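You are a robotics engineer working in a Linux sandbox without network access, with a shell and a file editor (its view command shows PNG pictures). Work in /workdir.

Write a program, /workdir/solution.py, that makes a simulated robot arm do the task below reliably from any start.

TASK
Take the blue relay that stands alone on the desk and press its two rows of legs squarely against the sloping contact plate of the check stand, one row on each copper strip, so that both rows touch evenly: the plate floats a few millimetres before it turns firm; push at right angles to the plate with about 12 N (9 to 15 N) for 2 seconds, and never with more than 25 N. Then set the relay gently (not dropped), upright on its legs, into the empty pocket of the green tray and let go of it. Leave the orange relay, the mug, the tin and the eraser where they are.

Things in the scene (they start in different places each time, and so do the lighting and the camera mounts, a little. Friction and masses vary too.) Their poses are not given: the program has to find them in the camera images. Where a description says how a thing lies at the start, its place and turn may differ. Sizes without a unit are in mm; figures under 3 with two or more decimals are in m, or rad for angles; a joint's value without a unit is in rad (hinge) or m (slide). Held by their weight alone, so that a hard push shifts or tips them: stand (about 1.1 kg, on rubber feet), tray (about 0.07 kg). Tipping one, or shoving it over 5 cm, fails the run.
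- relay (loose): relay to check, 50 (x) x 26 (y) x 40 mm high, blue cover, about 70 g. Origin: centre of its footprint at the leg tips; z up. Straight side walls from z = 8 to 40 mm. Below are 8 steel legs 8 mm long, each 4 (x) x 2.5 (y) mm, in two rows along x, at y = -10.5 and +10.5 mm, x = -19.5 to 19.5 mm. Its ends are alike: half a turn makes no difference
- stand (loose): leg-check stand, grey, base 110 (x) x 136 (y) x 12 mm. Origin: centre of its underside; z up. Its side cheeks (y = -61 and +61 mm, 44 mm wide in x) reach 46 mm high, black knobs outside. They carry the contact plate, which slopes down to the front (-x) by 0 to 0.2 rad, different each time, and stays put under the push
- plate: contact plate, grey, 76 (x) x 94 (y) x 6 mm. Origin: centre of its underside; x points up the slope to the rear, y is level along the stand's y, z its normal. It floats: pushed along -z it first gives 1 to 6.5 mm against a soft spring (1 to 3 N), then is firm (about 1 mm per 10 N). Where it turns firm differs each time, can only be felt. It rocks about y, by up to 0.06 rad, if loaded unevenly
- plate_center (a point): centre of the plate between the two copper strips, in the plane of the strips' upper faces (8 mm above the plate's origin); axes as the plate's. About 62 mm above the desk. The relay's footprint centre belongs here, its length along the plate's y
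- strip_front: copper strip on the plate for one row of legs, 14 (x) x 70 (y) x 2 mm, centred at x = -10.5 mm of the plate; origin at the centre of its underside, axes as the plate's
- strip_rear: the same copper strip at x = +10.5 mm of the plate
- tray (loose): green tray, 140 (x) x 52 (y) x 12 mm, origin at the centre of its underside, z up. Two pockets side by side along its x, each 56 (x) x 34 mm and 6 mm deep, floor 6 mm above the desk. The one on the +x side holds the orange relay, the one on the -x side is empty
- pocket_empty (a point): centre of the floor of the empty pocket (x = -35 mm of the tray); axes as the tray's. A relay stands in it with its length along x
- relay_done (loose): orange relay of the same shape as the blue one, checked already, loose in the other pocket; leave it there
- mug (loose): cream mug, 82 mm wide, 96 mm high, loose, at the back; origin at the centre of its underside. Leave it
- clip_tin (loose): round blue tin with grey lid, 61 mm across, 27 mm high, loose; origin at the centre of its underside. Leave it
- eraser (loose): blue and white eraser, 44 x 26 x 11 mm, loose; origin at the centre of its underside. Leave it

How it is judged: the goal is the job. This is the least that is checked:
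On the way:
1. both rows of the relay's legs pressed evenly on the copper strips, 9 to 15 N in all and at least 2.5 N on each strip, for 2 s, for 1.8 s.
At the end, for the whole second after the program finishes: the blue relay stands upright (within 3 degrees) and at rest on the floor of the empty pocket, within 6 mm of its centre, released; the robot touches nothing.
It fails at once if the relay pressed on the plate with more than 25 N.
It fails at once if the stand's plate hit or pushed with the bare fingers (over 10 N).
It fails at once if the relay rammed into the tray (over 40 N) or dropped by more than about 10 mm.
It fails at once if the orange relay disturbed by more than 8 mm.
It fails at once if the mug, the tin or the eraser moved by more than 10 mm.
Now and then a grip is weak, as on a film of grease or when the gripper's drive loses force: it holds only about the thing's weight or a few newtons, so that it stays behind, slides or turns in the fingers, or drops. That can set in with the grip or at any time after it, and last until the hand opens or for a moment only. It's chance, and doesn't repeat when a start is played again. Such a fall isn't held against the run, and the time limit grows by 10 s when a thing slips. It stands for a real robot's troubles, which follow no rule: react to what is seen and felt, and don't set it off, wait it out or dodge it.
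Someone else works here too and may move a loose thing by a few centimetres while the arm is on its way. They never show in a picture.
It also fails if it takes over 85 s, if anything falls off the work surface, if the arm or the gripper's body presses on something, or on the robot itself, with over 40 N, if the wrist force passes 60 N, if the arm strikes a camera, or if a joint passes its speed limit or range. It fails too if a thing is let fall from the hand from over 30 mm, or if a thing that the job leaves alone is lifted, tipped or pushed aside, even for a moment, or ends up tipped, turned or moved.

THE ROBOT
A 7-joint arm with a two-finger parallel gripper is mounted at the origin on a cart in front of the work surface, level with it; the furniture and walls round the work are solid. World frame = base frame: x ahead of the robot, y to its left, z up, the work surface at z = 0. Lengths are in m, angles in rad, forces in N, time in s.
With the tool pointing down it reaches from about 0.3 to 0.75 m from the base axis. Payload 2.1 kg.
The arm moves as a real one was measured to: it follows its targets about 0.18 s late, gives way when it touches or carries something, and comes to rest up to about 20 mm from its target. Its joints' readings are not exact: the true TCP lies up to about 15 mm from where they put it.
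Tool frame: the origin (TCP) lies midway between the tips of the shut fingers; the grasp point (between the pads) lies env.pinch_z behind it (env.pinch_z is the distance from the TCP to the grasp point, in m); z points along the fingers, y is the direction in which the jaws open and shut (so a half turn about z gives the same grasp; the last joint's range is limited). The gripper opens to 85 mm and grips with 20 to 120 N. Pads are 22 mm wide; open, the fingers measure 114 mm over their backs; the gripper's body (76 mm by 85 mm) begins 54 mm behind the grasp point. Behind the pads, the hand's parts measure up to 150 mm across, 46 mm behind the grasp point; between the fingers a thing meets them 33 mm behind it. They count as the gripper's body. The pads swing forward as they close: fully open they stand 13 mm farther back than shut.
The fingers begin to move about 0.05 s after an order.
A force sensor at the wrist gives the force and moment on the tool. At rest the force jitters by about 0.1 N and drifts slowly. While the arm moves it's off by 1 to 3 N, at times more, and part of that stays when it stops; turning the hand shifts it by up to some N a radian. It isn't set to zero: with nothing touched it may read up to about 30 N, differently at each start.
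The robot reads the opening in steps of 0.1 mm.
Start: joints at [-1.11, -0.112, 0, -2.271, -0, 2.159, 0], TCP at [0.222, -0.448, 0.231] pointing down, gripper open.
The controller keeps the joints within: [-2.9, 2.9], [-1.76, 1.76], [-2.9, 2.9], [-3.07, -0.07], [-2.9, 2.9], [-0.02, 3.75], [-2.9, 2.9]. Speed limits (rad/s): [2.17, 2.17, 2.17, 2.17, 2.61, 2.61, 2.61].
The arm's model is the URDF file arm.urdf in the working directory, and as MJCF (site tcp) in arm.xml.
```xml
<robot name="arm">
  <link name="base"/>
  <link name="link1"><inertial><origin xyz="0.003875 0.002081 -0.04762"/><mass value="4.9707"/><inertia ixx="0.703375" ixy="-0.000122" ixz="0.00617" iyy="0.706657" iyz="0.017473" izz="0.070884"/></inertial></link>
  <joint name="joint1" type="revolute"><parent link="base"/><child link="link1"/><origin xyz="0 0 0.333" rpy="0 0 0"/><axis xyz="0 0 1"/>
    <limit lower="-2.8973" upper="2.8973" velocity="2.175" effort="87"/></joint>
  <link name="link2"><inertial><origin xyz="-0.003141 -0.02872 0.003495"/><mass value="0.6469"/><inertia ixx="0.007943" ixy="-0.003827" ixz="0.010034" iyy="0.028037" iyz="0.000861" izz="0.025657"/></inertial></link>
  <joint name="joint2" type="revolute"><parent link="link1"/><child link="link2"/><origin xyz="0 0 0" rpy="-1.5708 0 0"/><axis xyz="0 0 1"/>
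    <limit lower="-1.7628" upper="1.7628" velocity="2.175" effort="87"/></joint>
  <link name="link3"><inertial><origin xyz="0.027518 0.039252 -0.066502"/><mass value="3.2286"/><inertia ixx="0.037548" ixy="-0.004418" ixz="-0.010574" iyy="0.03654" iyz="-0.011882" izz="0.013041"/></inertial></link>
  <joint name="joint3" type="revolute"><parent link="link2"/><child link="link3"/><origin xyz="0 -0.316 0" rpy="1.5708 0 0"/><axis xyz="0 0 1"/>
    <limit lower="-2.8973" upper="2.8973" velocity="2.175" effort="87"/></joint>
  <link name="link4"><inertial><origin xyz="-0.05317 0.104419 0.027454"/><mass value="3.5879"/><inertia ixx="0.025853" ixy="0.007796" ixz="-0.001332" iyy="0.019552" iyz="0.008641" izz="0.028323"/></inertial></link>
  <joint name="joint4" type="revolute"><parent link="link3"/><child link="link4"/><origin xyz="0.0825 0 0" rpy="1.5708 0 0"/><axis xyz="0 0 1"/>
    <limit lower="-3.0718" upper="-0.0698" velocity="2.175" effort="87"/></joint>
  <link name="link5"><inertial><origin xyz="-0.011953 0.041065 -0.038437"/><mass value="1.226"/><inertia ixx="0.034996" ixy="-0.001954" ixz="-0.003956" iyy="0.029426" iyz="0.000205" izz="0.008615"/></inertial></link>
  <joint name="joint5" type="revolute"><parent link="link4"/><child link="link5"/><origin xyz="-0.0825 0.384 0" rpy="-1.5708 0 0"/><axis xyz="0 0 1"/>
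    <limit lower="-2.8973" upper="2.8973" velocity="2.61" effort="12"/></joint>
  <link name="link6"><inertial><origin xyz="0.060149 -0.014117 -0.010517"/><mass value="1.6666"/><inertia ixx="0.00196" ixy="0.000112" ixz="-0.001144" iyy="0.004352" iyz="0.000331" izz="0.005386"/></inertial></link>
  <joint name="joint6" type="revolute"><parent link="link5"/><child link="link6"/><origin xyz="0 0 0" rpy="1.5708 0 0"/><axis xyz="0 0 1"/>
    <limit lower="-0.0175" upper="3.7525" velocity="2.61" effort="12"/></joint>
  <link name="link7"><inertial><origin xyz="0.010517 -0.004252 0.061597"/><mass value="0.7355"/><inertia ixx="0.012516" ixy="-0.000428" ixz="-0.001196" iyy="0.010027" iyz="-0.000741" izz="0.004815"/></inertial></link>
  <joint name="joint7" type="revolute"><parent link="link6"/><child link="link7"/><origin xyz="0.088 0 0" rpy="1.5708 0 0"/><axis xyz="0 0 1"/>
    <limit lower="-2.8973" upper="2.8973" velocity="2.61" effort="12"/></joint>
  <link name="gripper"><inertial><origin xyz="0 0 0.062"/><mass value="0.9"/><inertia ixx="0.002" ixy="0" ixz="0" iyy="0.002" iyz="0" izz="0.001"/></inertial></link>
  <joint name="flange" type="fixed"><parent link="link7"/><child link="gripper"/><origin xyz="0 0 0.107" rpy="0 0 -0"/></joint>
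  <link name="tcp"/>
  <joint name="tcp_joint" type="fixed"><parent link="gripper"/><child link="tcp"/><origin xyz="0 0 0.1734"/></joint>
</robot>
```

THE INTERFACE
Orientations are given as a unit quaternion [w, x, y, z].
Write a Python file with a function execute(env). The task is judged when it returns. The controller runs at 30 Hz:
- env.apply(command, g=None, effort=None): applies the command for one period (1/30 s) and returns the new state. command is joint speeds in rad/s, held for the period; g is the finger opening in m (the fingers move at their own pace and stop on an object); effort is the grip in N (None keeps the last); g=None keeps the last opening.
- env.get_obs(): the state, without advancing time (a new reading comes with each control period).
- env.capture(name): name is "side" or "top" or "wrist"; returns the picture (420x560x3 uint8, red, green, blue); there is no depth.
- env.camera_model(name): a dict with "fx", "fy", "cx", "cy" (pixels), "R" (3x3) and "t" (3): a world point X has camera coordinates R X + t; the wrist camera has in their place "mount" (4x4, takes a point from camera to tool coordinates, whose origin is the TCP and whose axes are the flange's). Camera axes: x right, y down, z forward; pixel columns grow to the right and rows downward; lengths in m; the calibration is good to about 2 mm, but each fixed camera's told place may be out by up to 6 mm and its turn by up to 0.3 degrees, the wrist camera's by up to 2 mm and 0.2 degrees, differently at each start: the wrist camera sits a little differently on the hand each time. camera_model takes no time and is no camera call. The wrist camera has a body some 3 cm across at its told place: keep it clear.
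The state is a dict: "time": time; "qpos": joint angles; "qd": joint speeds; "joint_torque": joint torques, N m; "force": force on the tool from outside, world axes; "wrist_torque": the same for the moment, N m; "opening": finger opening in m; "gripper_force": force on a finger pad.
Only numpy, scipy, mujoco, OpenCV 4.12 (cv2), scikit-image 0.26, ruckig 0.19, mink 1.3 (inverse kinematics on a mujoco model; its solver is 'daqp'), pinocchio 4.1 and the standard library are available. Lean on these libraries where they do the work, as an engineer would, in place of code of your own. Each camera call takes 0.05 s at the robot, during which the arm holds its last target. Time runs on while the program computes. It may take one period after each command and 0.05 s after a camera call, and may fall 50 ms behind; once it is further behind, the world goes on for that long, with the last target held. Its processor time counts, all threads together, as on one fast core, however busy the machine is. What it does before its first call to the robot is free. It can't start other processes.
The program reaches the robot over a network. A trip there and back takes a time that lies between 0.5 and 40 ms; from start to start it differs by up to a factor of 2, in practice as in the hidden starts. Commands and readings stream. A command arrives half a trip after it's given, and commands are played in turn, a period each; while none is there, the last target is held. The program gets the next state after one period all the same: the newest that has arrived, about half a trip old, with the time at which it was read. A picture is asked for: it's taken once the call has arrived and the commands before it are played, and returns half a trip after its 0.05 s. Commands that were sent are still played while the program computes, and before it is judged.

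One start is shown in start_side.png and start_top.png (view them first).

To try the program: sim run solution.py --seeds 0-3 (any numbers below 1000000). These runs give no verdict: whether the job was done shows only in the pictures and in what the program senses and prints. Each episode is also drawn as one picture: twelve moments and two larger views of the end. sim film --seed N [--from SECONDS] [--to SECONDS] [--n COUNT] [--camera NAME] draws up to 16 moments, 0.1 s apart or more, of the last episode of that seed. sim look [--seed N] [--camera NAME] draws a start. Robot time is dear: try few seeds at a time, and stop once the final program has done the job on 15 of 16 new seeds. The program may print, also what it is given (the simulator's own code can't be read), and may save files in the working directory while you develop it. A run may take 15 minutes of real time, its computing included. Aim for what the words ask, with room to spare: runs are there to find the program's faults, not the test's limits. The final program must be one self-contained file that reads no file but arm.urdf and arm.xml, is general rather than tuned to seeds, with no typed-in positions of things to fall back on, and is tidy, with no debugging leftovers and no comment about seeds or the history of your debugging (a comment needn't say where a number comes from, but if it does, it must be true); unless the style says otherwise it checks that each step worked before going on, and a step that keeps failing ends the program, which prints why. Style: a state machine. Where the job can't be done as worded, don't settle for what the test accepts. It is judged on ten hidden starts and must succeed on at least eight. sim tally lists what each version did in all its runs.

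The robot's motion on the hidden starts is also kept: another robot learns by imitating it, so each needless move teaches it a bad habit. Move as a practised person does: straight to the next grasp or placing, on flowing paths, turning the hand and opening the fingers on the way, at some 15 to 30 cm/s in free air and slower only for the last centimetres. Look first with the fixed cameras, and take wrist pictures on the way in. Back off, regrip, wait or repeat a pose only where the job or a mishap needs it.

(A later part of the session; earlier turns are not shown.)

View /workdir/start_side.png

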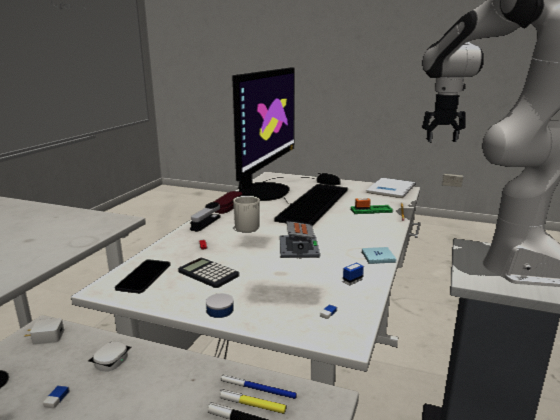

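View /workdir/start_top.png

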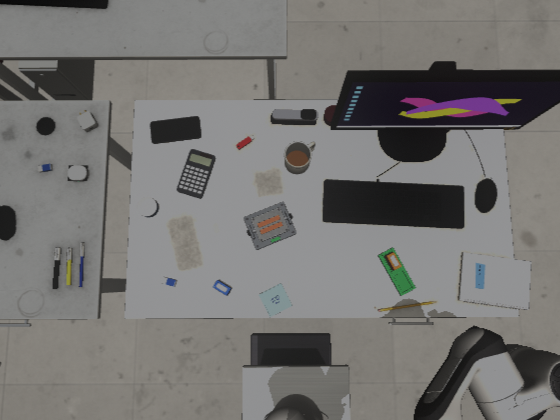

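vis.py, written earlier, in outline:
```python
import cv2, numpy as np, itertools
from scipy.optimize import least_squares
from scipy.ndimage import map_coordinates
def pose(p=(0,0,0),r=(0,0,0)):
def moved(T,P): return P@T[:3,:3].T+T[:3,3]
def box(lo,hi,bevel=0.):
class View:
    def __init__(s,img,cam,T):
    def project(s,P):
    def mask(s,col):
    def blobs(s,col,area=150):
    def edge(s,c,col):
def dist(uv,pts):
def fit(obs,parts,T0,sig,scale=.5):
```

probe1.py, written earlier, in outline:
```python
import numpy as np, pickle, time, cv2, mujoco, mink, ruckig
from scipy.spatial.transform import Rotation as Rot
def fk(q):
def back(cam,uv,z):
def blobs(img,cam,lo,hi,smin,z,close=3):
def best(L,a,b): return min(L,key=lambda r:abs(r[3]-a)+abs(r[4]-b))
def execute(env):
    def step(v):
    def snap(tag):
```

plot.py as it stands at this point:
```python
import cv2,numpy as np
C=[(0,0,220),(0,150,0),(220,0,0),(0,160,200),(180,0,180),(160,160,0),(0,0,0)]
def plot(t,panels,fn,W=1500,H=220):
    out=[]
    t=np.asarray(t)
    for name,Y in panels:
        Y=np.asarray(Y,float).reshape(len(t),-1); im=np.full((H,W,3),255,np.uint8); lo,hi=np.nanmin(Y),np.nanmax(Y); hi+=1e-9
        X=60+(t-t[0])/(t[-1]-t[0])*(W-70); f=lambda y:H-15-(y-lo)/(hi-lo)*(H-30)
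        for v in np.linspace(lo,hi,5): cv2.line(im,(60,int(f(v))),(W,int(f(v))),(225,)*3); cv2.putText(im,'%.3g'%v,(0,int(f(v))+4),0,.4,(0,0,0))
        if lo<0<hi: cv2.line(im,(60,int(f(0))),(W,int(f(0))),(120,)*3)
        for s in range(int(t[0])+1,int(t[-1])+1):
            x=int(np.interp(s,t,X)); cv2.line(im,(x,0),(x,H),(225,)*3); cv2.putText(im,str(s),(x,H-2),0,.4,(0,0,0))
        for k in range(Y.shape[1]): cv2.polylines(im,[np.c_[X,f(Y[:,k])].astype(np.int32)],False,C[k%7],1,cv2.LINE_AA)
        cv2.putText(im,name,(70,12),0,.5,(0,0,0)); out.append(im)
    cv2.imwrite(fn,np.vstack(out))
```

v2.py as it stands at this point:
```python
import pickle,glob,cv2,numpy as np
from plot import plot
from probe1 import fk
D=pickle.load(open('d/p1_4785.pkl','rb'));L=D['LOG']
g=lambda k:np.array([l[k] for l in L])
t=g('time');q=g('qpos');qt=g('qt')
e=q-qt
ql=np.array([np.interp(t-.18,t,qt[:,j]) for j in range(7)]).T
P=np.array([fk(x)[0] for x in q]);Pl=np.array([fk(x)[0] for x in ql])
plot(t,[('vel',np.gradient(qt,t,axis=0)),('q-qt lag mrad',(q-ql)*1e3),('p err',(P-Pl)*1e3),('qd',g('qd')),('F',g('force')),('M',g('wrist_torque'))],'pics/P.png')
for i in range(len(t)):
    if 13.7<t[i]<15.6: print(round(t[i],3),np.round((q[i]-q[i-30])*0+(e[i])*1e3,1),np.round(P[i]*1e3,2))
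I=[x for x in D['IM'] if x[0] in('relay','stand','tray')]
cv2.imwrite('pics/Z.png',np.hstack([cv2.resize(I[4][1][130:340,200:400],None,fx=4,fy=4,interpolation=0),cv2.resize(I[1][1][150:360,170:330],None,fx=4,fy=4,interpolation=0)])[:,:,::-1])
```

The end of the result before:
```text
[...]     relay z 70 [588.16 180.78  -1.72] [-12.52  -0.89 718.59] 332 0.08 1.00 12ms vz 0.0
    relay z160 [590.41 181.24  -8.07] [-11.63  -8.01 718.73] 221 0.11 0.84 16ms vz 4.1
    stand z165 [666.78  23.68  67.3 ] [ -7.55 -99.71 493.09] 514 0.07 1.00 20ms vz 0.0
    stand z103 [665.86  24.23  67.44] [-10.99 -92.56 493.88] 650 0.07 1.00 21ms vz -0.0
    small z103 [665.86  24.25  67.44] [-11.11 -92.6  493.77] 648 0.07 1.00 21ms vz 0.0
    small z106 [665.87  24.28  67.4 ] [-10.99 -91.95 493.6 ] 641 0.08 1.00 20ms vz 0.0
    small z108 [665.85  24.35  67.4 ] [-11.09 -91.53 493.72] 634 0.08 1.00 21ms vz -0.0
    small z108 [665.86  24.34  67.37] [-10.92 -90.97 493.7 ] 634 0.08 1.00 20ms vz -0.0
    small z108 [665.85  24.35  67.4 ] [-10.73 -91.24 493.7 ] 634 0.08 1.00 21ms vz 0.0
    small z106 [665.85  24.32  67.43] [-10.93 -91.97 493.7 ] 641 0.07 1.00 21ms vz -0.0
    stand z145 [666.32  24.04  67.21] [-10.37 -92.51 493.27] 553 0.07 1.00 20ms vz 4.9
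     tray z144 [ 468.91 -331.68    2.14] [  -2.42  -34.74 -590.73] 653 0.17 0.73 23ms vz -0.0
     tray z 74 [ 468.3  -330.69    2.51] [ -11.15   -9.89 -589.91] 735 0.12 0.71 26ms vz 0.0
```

```bash
cd /workdir; cat > t2.py <<'E'
import pickle,glob,time
from vis import *
from probe1 import fk
np.set_printoptions(precision=2,suppress=True,linewidth=170)
for f in sorted(glob.glob('d/p1*')):
    D=pickle.load(open(f,'rb'));cam=D['cams']['wrist'];r=D['r'];obs=[]
    T=pose((r[0],r[1],0),(0,0,r[2]))
    for tag,im,a,b in D['IM']:
        if not tag.startswith('relay'):continue
        p,R=fk(a['qpos']);H=np.eye(4);H[:3,:3]=R;H[:3,3]=p;v=View(im,cam,H@cam['mount'])
        c0=v.project(T[None,:3,3])[0]
        obs.append((v,np.vstack([v.edge(c,'blue') for c in v.blobs('blue') if np.linalg.norm(c.mean(0)-c0)<120])))
    sig=np.array([.03,.03,.02,.02,.02,.3]);P=[box((-25,-13,13),(25,13,40),1)]
    T,_=fit(obs,P,T,sig*[1,1,1,.01,.01,1],5)
    def res(x):
        P=box((-25-x[8],-13-x[9],14+x[6]),(25+x[8],13+x[9],40),1+x[7]);U=T@pose(x[:3]/1e3,x[3:6]/1e3)
        return np.r_[np.concatenate([dist(v.project(moved(U,P)),p) for v,p in obs]),x[3:5]/10]
    s=least_squares(res,np.zeros(10),loss='cauchy',f_scale=.3);print(s.x,np.median(abs(s.fun)),T[2,3])
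E
python3 t2.py; python3 - <<'E'
import pickle,cv2,numpy as np
D=pickle.load(open('/workdir/d/p1_4468.pkl','rb'))
I=[x for x in D['IM'] if x[0] in('relay','stand','tray')]
cv2.imwrite('/workdir/pics/Z.png',np.hstack([cv2.resize(I[1][1][180:330,190:300],None,fx=6,fy=6,interpolation=0),cv2.resize(I[-1][1][270:420,210:340],None,fx=6,fy=6,interpolation=0)])[:,:,::-1])
E
```

View /workdir/pics/Z.png

```text
[ -8.66  11.07  27.35  11.48  -0.14  -3.3   -1.19 -21.68   9.91 -11.25] 22.624808121681696 0.00556885206766842
[-3.68  0.04  8.43 24.45 10.15  0.21  0.17  0.37 -0.82 -0.49] 0.26087809182688204 -0.002076272611144367
[ -0.49  -0.36   4.06  -6.38 -33.43   0.28  -5.27  -0.35  -1.11  -0.35] 0.2846705588985401 -0.003279749899397361
```

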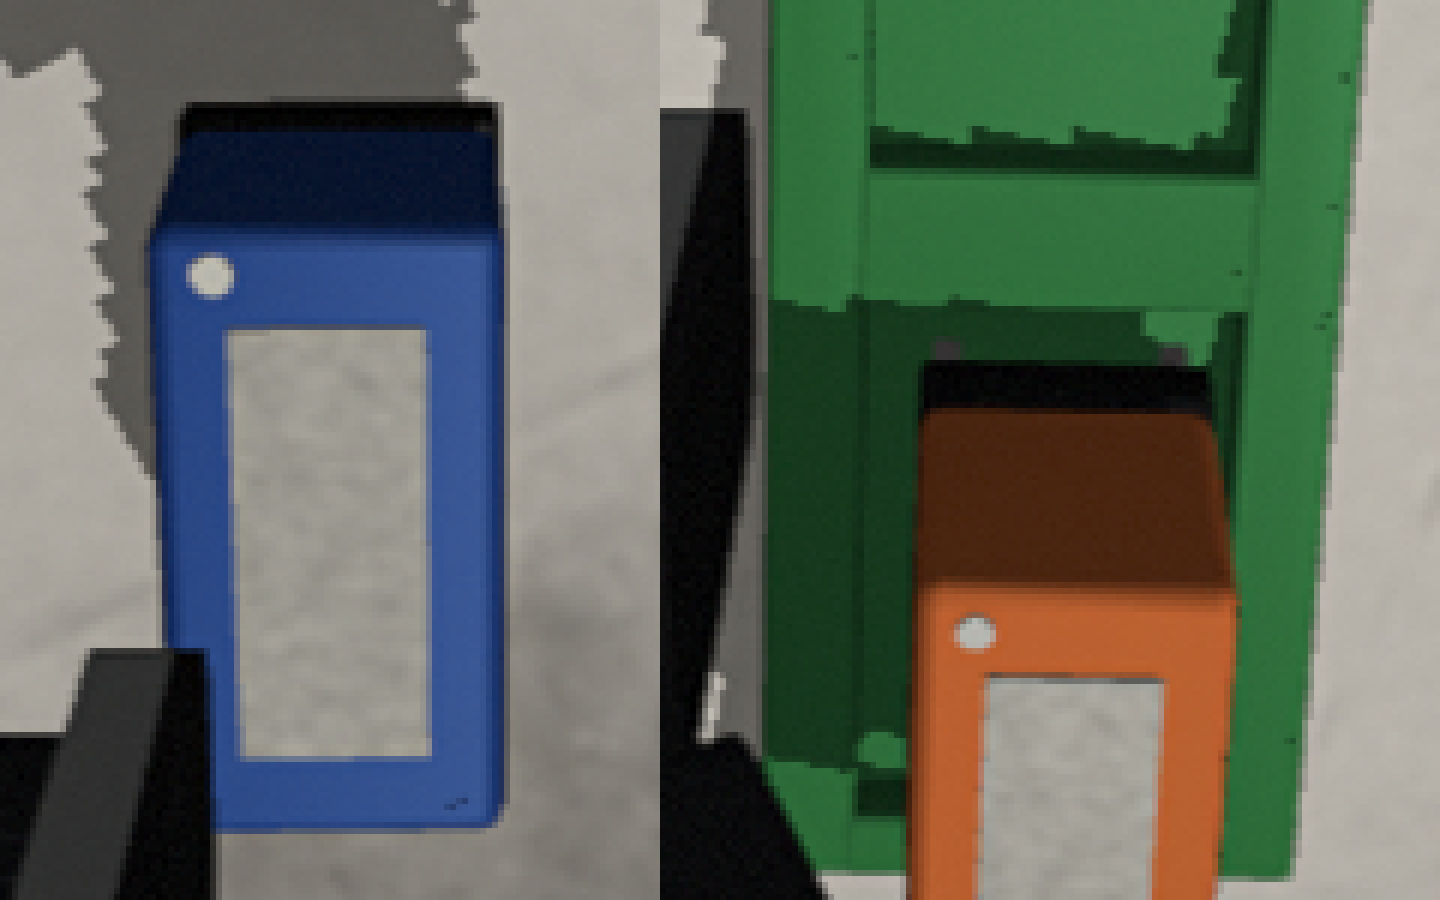

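```bash
cd /workdir; cat > arm_part.py <<'E'
# ---------------------------------------------------------------- arm

class Arm:
    """Smooth Cartesian reference, tracked through the arm's spring-like joint controller.

    The reference has the coordinates x, y, z, two tilts and yaw (see hand_pose). The
    joint target is set ahead of it by what damping, inertia and friction take away.
    """

    JOINT_STIFFNESS = np.diag([40., 30, 50, 25, 35, 25, 10])
    JOINT_DAMPING = np.diag([4., 6, 5, 5, 3, 2, 1])
    FLANGE_STIFFNESS = np.diag([400., 400, 400, 15, 15, 15])
    FLANGE_DAMPING = np.diag([37., 37, 37, 2, 2, 2])
    FRICTION = np.array([0.9, 1.0, 0.8, 0.9, 0.5, 0.38, 0.42])
    SAG_FORCE = 2.9
    DELAY = 0.065
    MAX_COMMAND = np.array([1.9, 1.9, 1.9, 1.9, 2.3, 2.3, 2.3])
    LEVEL = [0, 1, 3, 4, 5]

    def __init__(self, env):
        self.env = env
        self.model = mujoco.MjModel.from_xml_path("arm.xml")
        self.data = mujoco.MjData(self.model)
        self.ik = mink.Configuration(self.model)
        self.tcp_task = mink.FrameTask("tcp", "site", 1.0, 1.0)
        self.elbow_task = mink.PostureTask(self.model, np.array([0, 0, 0.03, 0, 0, 0, 0]))
        self.elbow_task.set_target(np.zeros(7))
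        self.limits = [mink.ConfigurationLimit(self.model, min_distance_from_limits=0.06)]
        self.planners = {n: (ruckig.Ruckig(n), ruckig.InputParameter(n), ruckig.Trajectory(n))
                         for n in (1, 5)}
        self.obs = env.get_obs()
        self.target = self.obs["qpos"].copy()
        self.ik.update(self.target)
        self.hand = self.forward(self.target)
        self.ref = np.array([hand_coordinates(self.hand, 0.0), np.zeros(6), np.zeros(6)])
        self.goal = self.ref[0].copy()
        self.speed, self.climb = FREE_SPEED, FREE_CLIMB
        self.ref_speed = np.zeros(7)
        self.history = deque([(self.time, self.target.copy())], maxlen=12)
        self.forces = deque([self.obs["force"]], maxlen=12)
        self.trim, self.rub = np.zeros(7), np.zeros(7)
        self.push = None
        self.opening, self.effort = self.obs["opening"], GRIP_FORCE
        self.held_for = 0.0

    @property
    def time(self):
        return self.obs["time"]

    def forward(self, q):
        self.data.qpos[:] = q
        mujoco.mj_kinematics(self.model, self.data)
        hand = pose(self.data.site_xpos[0])
        hand[:3, :3] = self.data.site_xmat[0].reshape(3, 3)
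        return hand

    def force(self, samples=1):
        return np.mean(list(self.forces)[-samples:], axis=0)

    def halt(self):
        """Put the reference at rest at the hand's present height and stop pushing."""
        self.ref[0, 2] = self.hand[2, 3]
        self.ref[1:] = 0
        self.goal = self.ref[0].copy()
        self._solve_ik()
        self.ref_speed = np.zeros(7)
        self.history = deque([(self.time, self.ik.q)], maxlen=12)
        self.push = None

    def _advance(self, axes, speed, acceleration, dt):
        planner, wish, path = self.planners[len(axes)]
        wish.current_position, wish.current_velocity, wish.current_acceleration = self.ref[:, axes]
        wish.target_position = self.goal[axes]
        wish.max_velocity, wish.max_acceleration = speed, acceleration
        wish.max_jerk = 7 * np.array(acceleration)
        try:
            planner.calculate(wish, path)
        except ruckig.RuckigError:
            self.ref[0, axes] += self.ref[1, axes] * dt
        else:
            self.ref[:, axes] = path.at_time(dt)

    def _solve_ik(self):
        self.tcp_task.set_target(mink.SE3.from_matrix(hand_pose(self.ref[0])))
        for _ in range(2):
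            rate = mink.solve_ik(self.ik, [self.tcp_task, self.elbow_task], DT, "daqp", 1e-6,
                                 limits=self.limits)
            self.ik.integrate_inplace(rate, DT)

    def _dynamics(self, q):
        """Stiffness, damping, inertia and the TCP's linear Jacobian at q."""
        model, data = self.model, self.data
        data.qpos[:] = q
        mujoco.mj_forward(model, data)
        flange, tcp, inertia = np.zeros((6, 7)), np.zeros((3, 7)), np.zeros((7, 7))
        mujoco.mj_jacBody(model, data, flange[:3], flange[3:], model.body("gripper").id)
        mujoco.mj_jacSite(model, data, tcp, None, 0)
        for row, unit in zip(inertia, np.eye(7)):
            mujoco.mj_mulM(model, data, row, unit)
        return (self.JOINT_STIFFNESS + flange.T @ self.FLANGE_STIFFNESS @ flange,
                self.JOINT_DAMPING + flange.T @ self.FLANGE_DAMPING @ flange, inertia, tcp)

    def step(self, lead=0.0):
        """Move for one period towards self.goal, or lean with the force self.push if it is set."""
        dt, self.held_for = DT + self.held_for, 0.0
        way = np.abs(self.goal[:2] - self.ref[0, :2]) + 0.02
        share = way / np.linalg.norm(way)
        self._advance(self.LEVEL, [*(self.speed * share), 0.8, 0.8, 1.4], [0.7, 0.7, 3, 3, 4], dt)
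        self._advance([2], [self.climb], [0.8], dt)
        before = self.ik.q
        self._solve_ik()
        q = self.ik.q
        speed = (q - before) / dt
        acceleration = (speed - self.ref_speed) / dt
        self.ref_speed = speed
        stiffness, damping, inertia, jacobian = self._dynamics(q)

        torque = damping @ speed + inertia @ acceleration + self.SAG_FORCE * jacobian[2]
        if self.push is None:
            times, past = zip(*self.history)
            error = interp1d(times + (self.time + DT,), past + (q,), axis=0)(
                max(self.time - self.DELAY, times[0])) - self.obs["qpos"]
            self.rub += 0.6 * (self.FRICTION * np.tanh(speed / 0.012 + error / 0.0015) - self.rub)
            self.trim += KI * DT * stiffness @ np.clip(error, -0.004, 0.004)
            self.trim = np.clip(self.trim, -1.2 * self.FRICTION, 1.2 * self.FRICTION)
            torque += KP * stiffness @ error
        else:
            torque += jacobian.T @ self.push
        self.history.append((self.time + DT, q))

        wanted = q + speed * lead + np.linalg.solve(stiffness, torque + self.rub + self.trim)
        low, high = self.model.jnt_range.T
        command = (np.clip(wanted, low + 0.02, high - 0.02) - self.target) / DT
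        command /= max(1.0, np.max(np.abs(command) / self.MAX_COMMAND))
        self.target += command * DT
        self.obs = self.env.apply(command, g=self.opening, effort=self.effort)
        self.hand = self.forward(self.obs["qpos"])
        self.forces.append(self.obs["force"])

    def capture(self, name):
        """Move for one period, then take a picture; also gives the hand's pose in that picture."""
        self.step(lead=CAPTURE_TIME / 2)
        before = self.obs
        image = self.env.capture(name)
        self.obs = self.env.get_obs()
        self.hand = self.forward(self.obs["qpos"])
        self.held_for = min(self.time - before["time"], 3 * CAPTURE_TIME)
        self.history.append((self.time + 1e-6, self.ik.q + self.ref_speed * self.held_for))
        trip = np.clip(self.held_for - CAPTURE_TIME, 0, 0.04)
        return image, self.forward(before["qpos"] + before["qd"] * trip)
E
cat > head.py <<'E'
from collections import deque
import cv2, mink, mujoco, numpy as np, ruckig
from scipy.interpolate import interp1d
from vis import pose
DT=1/30;CAPTURE_TIME=.05;FREE_SPEED=.28;FREE_CLIMB=.2;GRIP_FORCE=60;KI=3;KP=.3
UP=np.array([0,0,1.])
def hand_pose(c): return pose(c[:3],(c[3],c[4],0))@pose(r=(0,0,c[5]))@pose(r=(np.pi,0,0))
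def hand_coordinates(T,near):
    z=-T[:3,2];ax=np.cross(UP,z);tilt=ax/np.sinc(np.arccos(np.clip(z[2],-1,1))/np.pi)
    x=pose(r=-tilt)[:3,:3]@T[:3,0];return np.r_[T[:3,3],tilt[:2],near+(np.arctan2(x[1],x[0])-near+np.pi)%(2*np.pi)-np.pi]
E
cat > lsim.py <<'E'
import numpy as np,mujoco
class Env:
    pinch_z=.0187
    def __init__(s,fs=1,trip=.004,load=2.9):
        s.m=m=mujoco.MjModel.from_xml_path('arm.xml');m.opt.timestep=1/600;m.dof_frictionloss[:]=fs*np.array([1.1,1.2,1.0,1.05,.7,.45,.52]);m.dof_solimp[:,:2]=.99,.999;m.dof_solref[:,0]=.005;m.opt.noslip_iterations=3
        s.d=d=mujoco.MjData(m);d.qpos[:]=[-1.11,-.112,0,-2.271,0,2.159,0];s.qt=d.qpos.copy();s.buf=[s.qt.copy()]*int((.064+trip)*600);s.load=load;s.F=np.zeros(3);s.contact=None;s.trip=trip;s.log=[]
        mujoco.mj_forward(m,d)
    def run(s,v,n):
        m,d=s.m,s.d;J=np.zeros((6,7));Js=np.zeros((3,7))
        for _ in range(n):
            s.qt=s.qt+v/600;s.buf.append(s.qt);q=s.buf.pop(0)
            mujoco.mj_step1(m,d);mujoco.mj_jacBody(m,d,J[:3],J[3:],m.nbody-1);mujoco.mj_jacSite(m,d,Js,None,0)
            e=q-d.qpos
            if s.contact: s.F=s.contact(d.site_xpos[0],Js@d.qvel,d.time)
            d.qfrc_applied[:]=d.qfrc_bias+np.array([40,30,50,25,35,25,10])*e-np.array([4,6,5,5,3,2,1])*d.qvel+J.T@(np.repeat([400,15],3)*(J@e)-np.repeat([37,2],3)*(J@d.qvel))-s.load*J[2]+Js.T@s.F
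            mujoco.mj_step2(m,d)
    def apply(s,v,g=None,effort=None): s.run(v,20);return s.get_obs()
    def capture(s,n): s.run(0,30+int(s.trip*600))
    def get_obs(s): return dict(time=s.d.time,qpos=s.d.qpos+np.random.randn(7)*1e-5,qd=s.d.qvel+np.random.randn(7)*.002,force=s.F+np.random.randn(3)*.1,opening=.085)
E
cat > t3.py <<'E'
import time
exec(open('head.py').read());exec(open('arm_part.py').read())
from lsim import Env
from plot import plot
np.set_printoptions(precision=1,suppress=True,linewidth=170)
def run(pl=False,**k):
    a=Arm(Env(**k));L=[];E=[]
    for goal,T,cl in(([.47,.3,.13,0,0,-1],3.2,.2),([.473,.298,.02,0,0,-1.02],1.2,.15),([.473,.298,.12,0,0,-1.02],.3,.2),([.62,.05,.12,.05,-.12,-1.9],1.5,.2),([.623,.052,.09,.06,-.13,-1.9],.7,.08),([.624,.052,.075,.06,-.13,-1.9],1,.015),([.625,.053,.075,.06,-.13,-1.9],1.5,.015)):
        a.goal=np.array(goal,float);a.climb=cl;t0=a.time;n=0
        while a.time<t0+T:
            n+=1
            if n%8==0 and T!=1.5:a.capture('w')
            else:a.step()
            L.append((a.time,a.ref[0].copy(),hand_coordinates(a.hand,-1),a.obs['qd'],a.target.copy()))
        E.append((L[-1][2]-L[-1][1])*1e3)
    t,r,h,qd,tg=map(np.array,zip(*L));e=(h-np.array([np.interp(t-.065,t,x) for x in r.T]).T)*1e3
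    if pl: plot(t,[('e',e[:,:3]),('er',e[:,3:]),('v',np.gradient(h[:,:3],t,axis=0)),('qd',qd),('cmd',np.gradient(tg,t,axis=0))],'pics/P.png')
    return e.std(0),E[1],E[4],E[5],E[6]
for KI,KP in((0,0),(2,0),(3,.3),(5,.3),(5,.7)):
    for k in(dict(),dict(fs=.8,trip=.035),dict(fs=1.25,load=4)):
        print(KI,KP,*run(**k))
KI,KP=3,.3;run(True)
E
time python3 t3.py
```

View /workdir/pics/P.png

```text
0 0 [1.2 3.  1.7 1.9 1.1 3. ] [ 0.2  0.6 -1.1  0.8 -1.4  2.9] [ 0.4 -1.4 -0.7 -3.3  0.2 -2.9] [-0.2 -1.6  1.7 -3.2  0.  -2.9] [-0.5 -1.1  0.6 -2.8 -0.6 -0.8]
0 0 [2.4 5.7 2.7 1.  1.6 8.8] [ 1.4  0.3 -0.5  1.3 -2.1 -1. ] [ 0.4 -0.7 -0.9 -0.9 -1.4 -0.3] [ 0.5 -0.8  0.2 -1.2 -1.5 -1.2] [ 0.3 -0.3  0.5 -0.6 -1.2  1.1]
0 0 [1.5 3.  1.9 4.  2.4 6.8] [-2.2 -0.1 -2.8 -2.8  4.4  8.5] [-0.2 -2.  -1.7 -6.2  4.8 -6.2] [-0.8 -2.2  0.7 -6.1  4.7 -6.5] [-1.8 -2.2 -0.5 -5.9  4.6 -4.7]
2 0 [1.2 3.2 1.9 1.3 1.3 2.4] [ 0.4  0.7 -1.3  1.2 -2.1  0.2] [ 0.5 -0.4 -1.8 -1.   0.1 -3.7] [-0.2 -0.6  0.6 -0.7  0.4 -1.2] [-0.2  0.5  0.1 -0.3 -1.1  1.7]
2 0 [2.6 5.3 3.  1.5 2.7 8.4] [-0.2  0.8 -3.8 -0.5  0.7 -0.9] [ 0.8 -1.2 -2.1 -1.3 -1.7 -8.4] [ 0.1 -0.4  0.8  0.4  0.5 -2.1] [ 0.5  0.3 -0.3  0.8 -1.   0.3]
2 0 [1.7 3.2 2.1 2.8 2.8 5.8] [-1.2  0.2 -2.  -2.6  4.2 -0.9] [  0.9  -0.9  -1.5  -2.2   0.6 -13.3] [ 0.3 -0.4  0.7 -0.7  0.4 -8.2] [-0.8  0.1 -0.  -0.4  0.4 -0.9]
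3 0.3 [1.3 3.1 1.9 1.3 1.4 2.1] [ 1.2  0.6 -0.5  1.6 -2.7 -0.5] [ 0.2 -0.3 -2.  -0.6  0.3 -1.7] [-0.4  0.1  1.   0.2  0.5 -0.2] [ 0.2  0.6  0.3  0.4 -0.9  1.9]
3 0.3 [2.4 5.2 3.1 1.4 2.6 6.6] [ 0.6  1.9 -4.   2.  -2.1  1.3] [ 0.7  0.1 -2.5 -0.4 -2.4 -4.4] [-0.2 -0.2  0.4 -0.5  0.8 -0.6] [ 0.4 -0.   0.1  0.3 -0.7  0.7]
3 0.3 [1.6 3.2 2.1 2.2 2.5 4. ] [ 0.1  0.4 -1.5 -0.5  0.8 -1.5] [ 0.8 -0.2 -2.2 -1.1  1.  -8.9] [-0.1 -0.4  1.7 -0.3  0.5 -2.6] [-0.5  0.  -0.  -0.3  0.4  0.1]
5 0.3 [1.4 3.2 2.  1.4 1.6 2. ] [ 1.6  0.4 -0.1  1.7 -2.9 -0.7] [-0.2  0.9 -2.4 -0.1  0.4 -0.5] [-0.5 -0.   0.7 -0.2  1.6  0.4] [ 0.2  0.1  0.1  0.4 -0.3  1.3]
5 0.3 [2.5 5.3 3.2 1.5 2.3 6.3] [ 1.2 -0.8 -3.7  1.9 -2.4 -1.7] [ 0.7 -0.7 -2.6 -0.7 -2.8 -2. ] [-0.2 -0.1 -0.2 -0.1  0.8  0.2] [ 0.2 -0.2 -0.1 -0.  -0.5  0.3]
5 0.3 [1.5 3.2 2.2 2.2 2.9 3.8] [ 0.2 -0.2 -1.5  0.3 -0.5 -2.2] [ 0.3 -0.5 -2.9 -0.8  1.5 -7.4] [-0.6 -0.3  0.2 -0.4  2.1  0. ] [ 0.   0.2  0.1  0.3 -0.5  1.7]
5 0.7 [1.4 3.3 2.  1.3 1.6 2.1] [ 1.1  0.4 -0.3  1.1 -2.  -1.3] [ 0.1  0.5 -1.6 -1.1 -0.8 -0.3] [-0.1 -0.1  2.5 -0.2  0.1  0.8] [ 0.1 -0.1 -0.1  0.3 -0.5  1.2]
5 0.7 [2.3 5.6 3.7 1.5 2.6 6.2] [ 3.2 -2.6 -2.4  2.  -2.9 -2.3] [ 1.3 -0.8 -3.9 -0.1 -1.9 -2.7] [ 0.4 -0.7 -0.2 -0.   1.3 -1.8] [-0.1 -3.3 -0.  -0.4  0.2 -2.2]
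5 0.7 [1.5 3.3 2.2 1.8 2.3 3.7] [-0.1 -0.3 -1.5 -0.2  0.2 -2.7] [ 0.2 -1.6 -2.6 -1.3  1.  -5.9] [-0.5 -0.4  2.  -0.   0.7 -1. ] [ 0.2  0.6 -0.5  0.1 -0.4  2.1]

real	0m5.660s
user	0m6.096s
sys	0m0.073s
```

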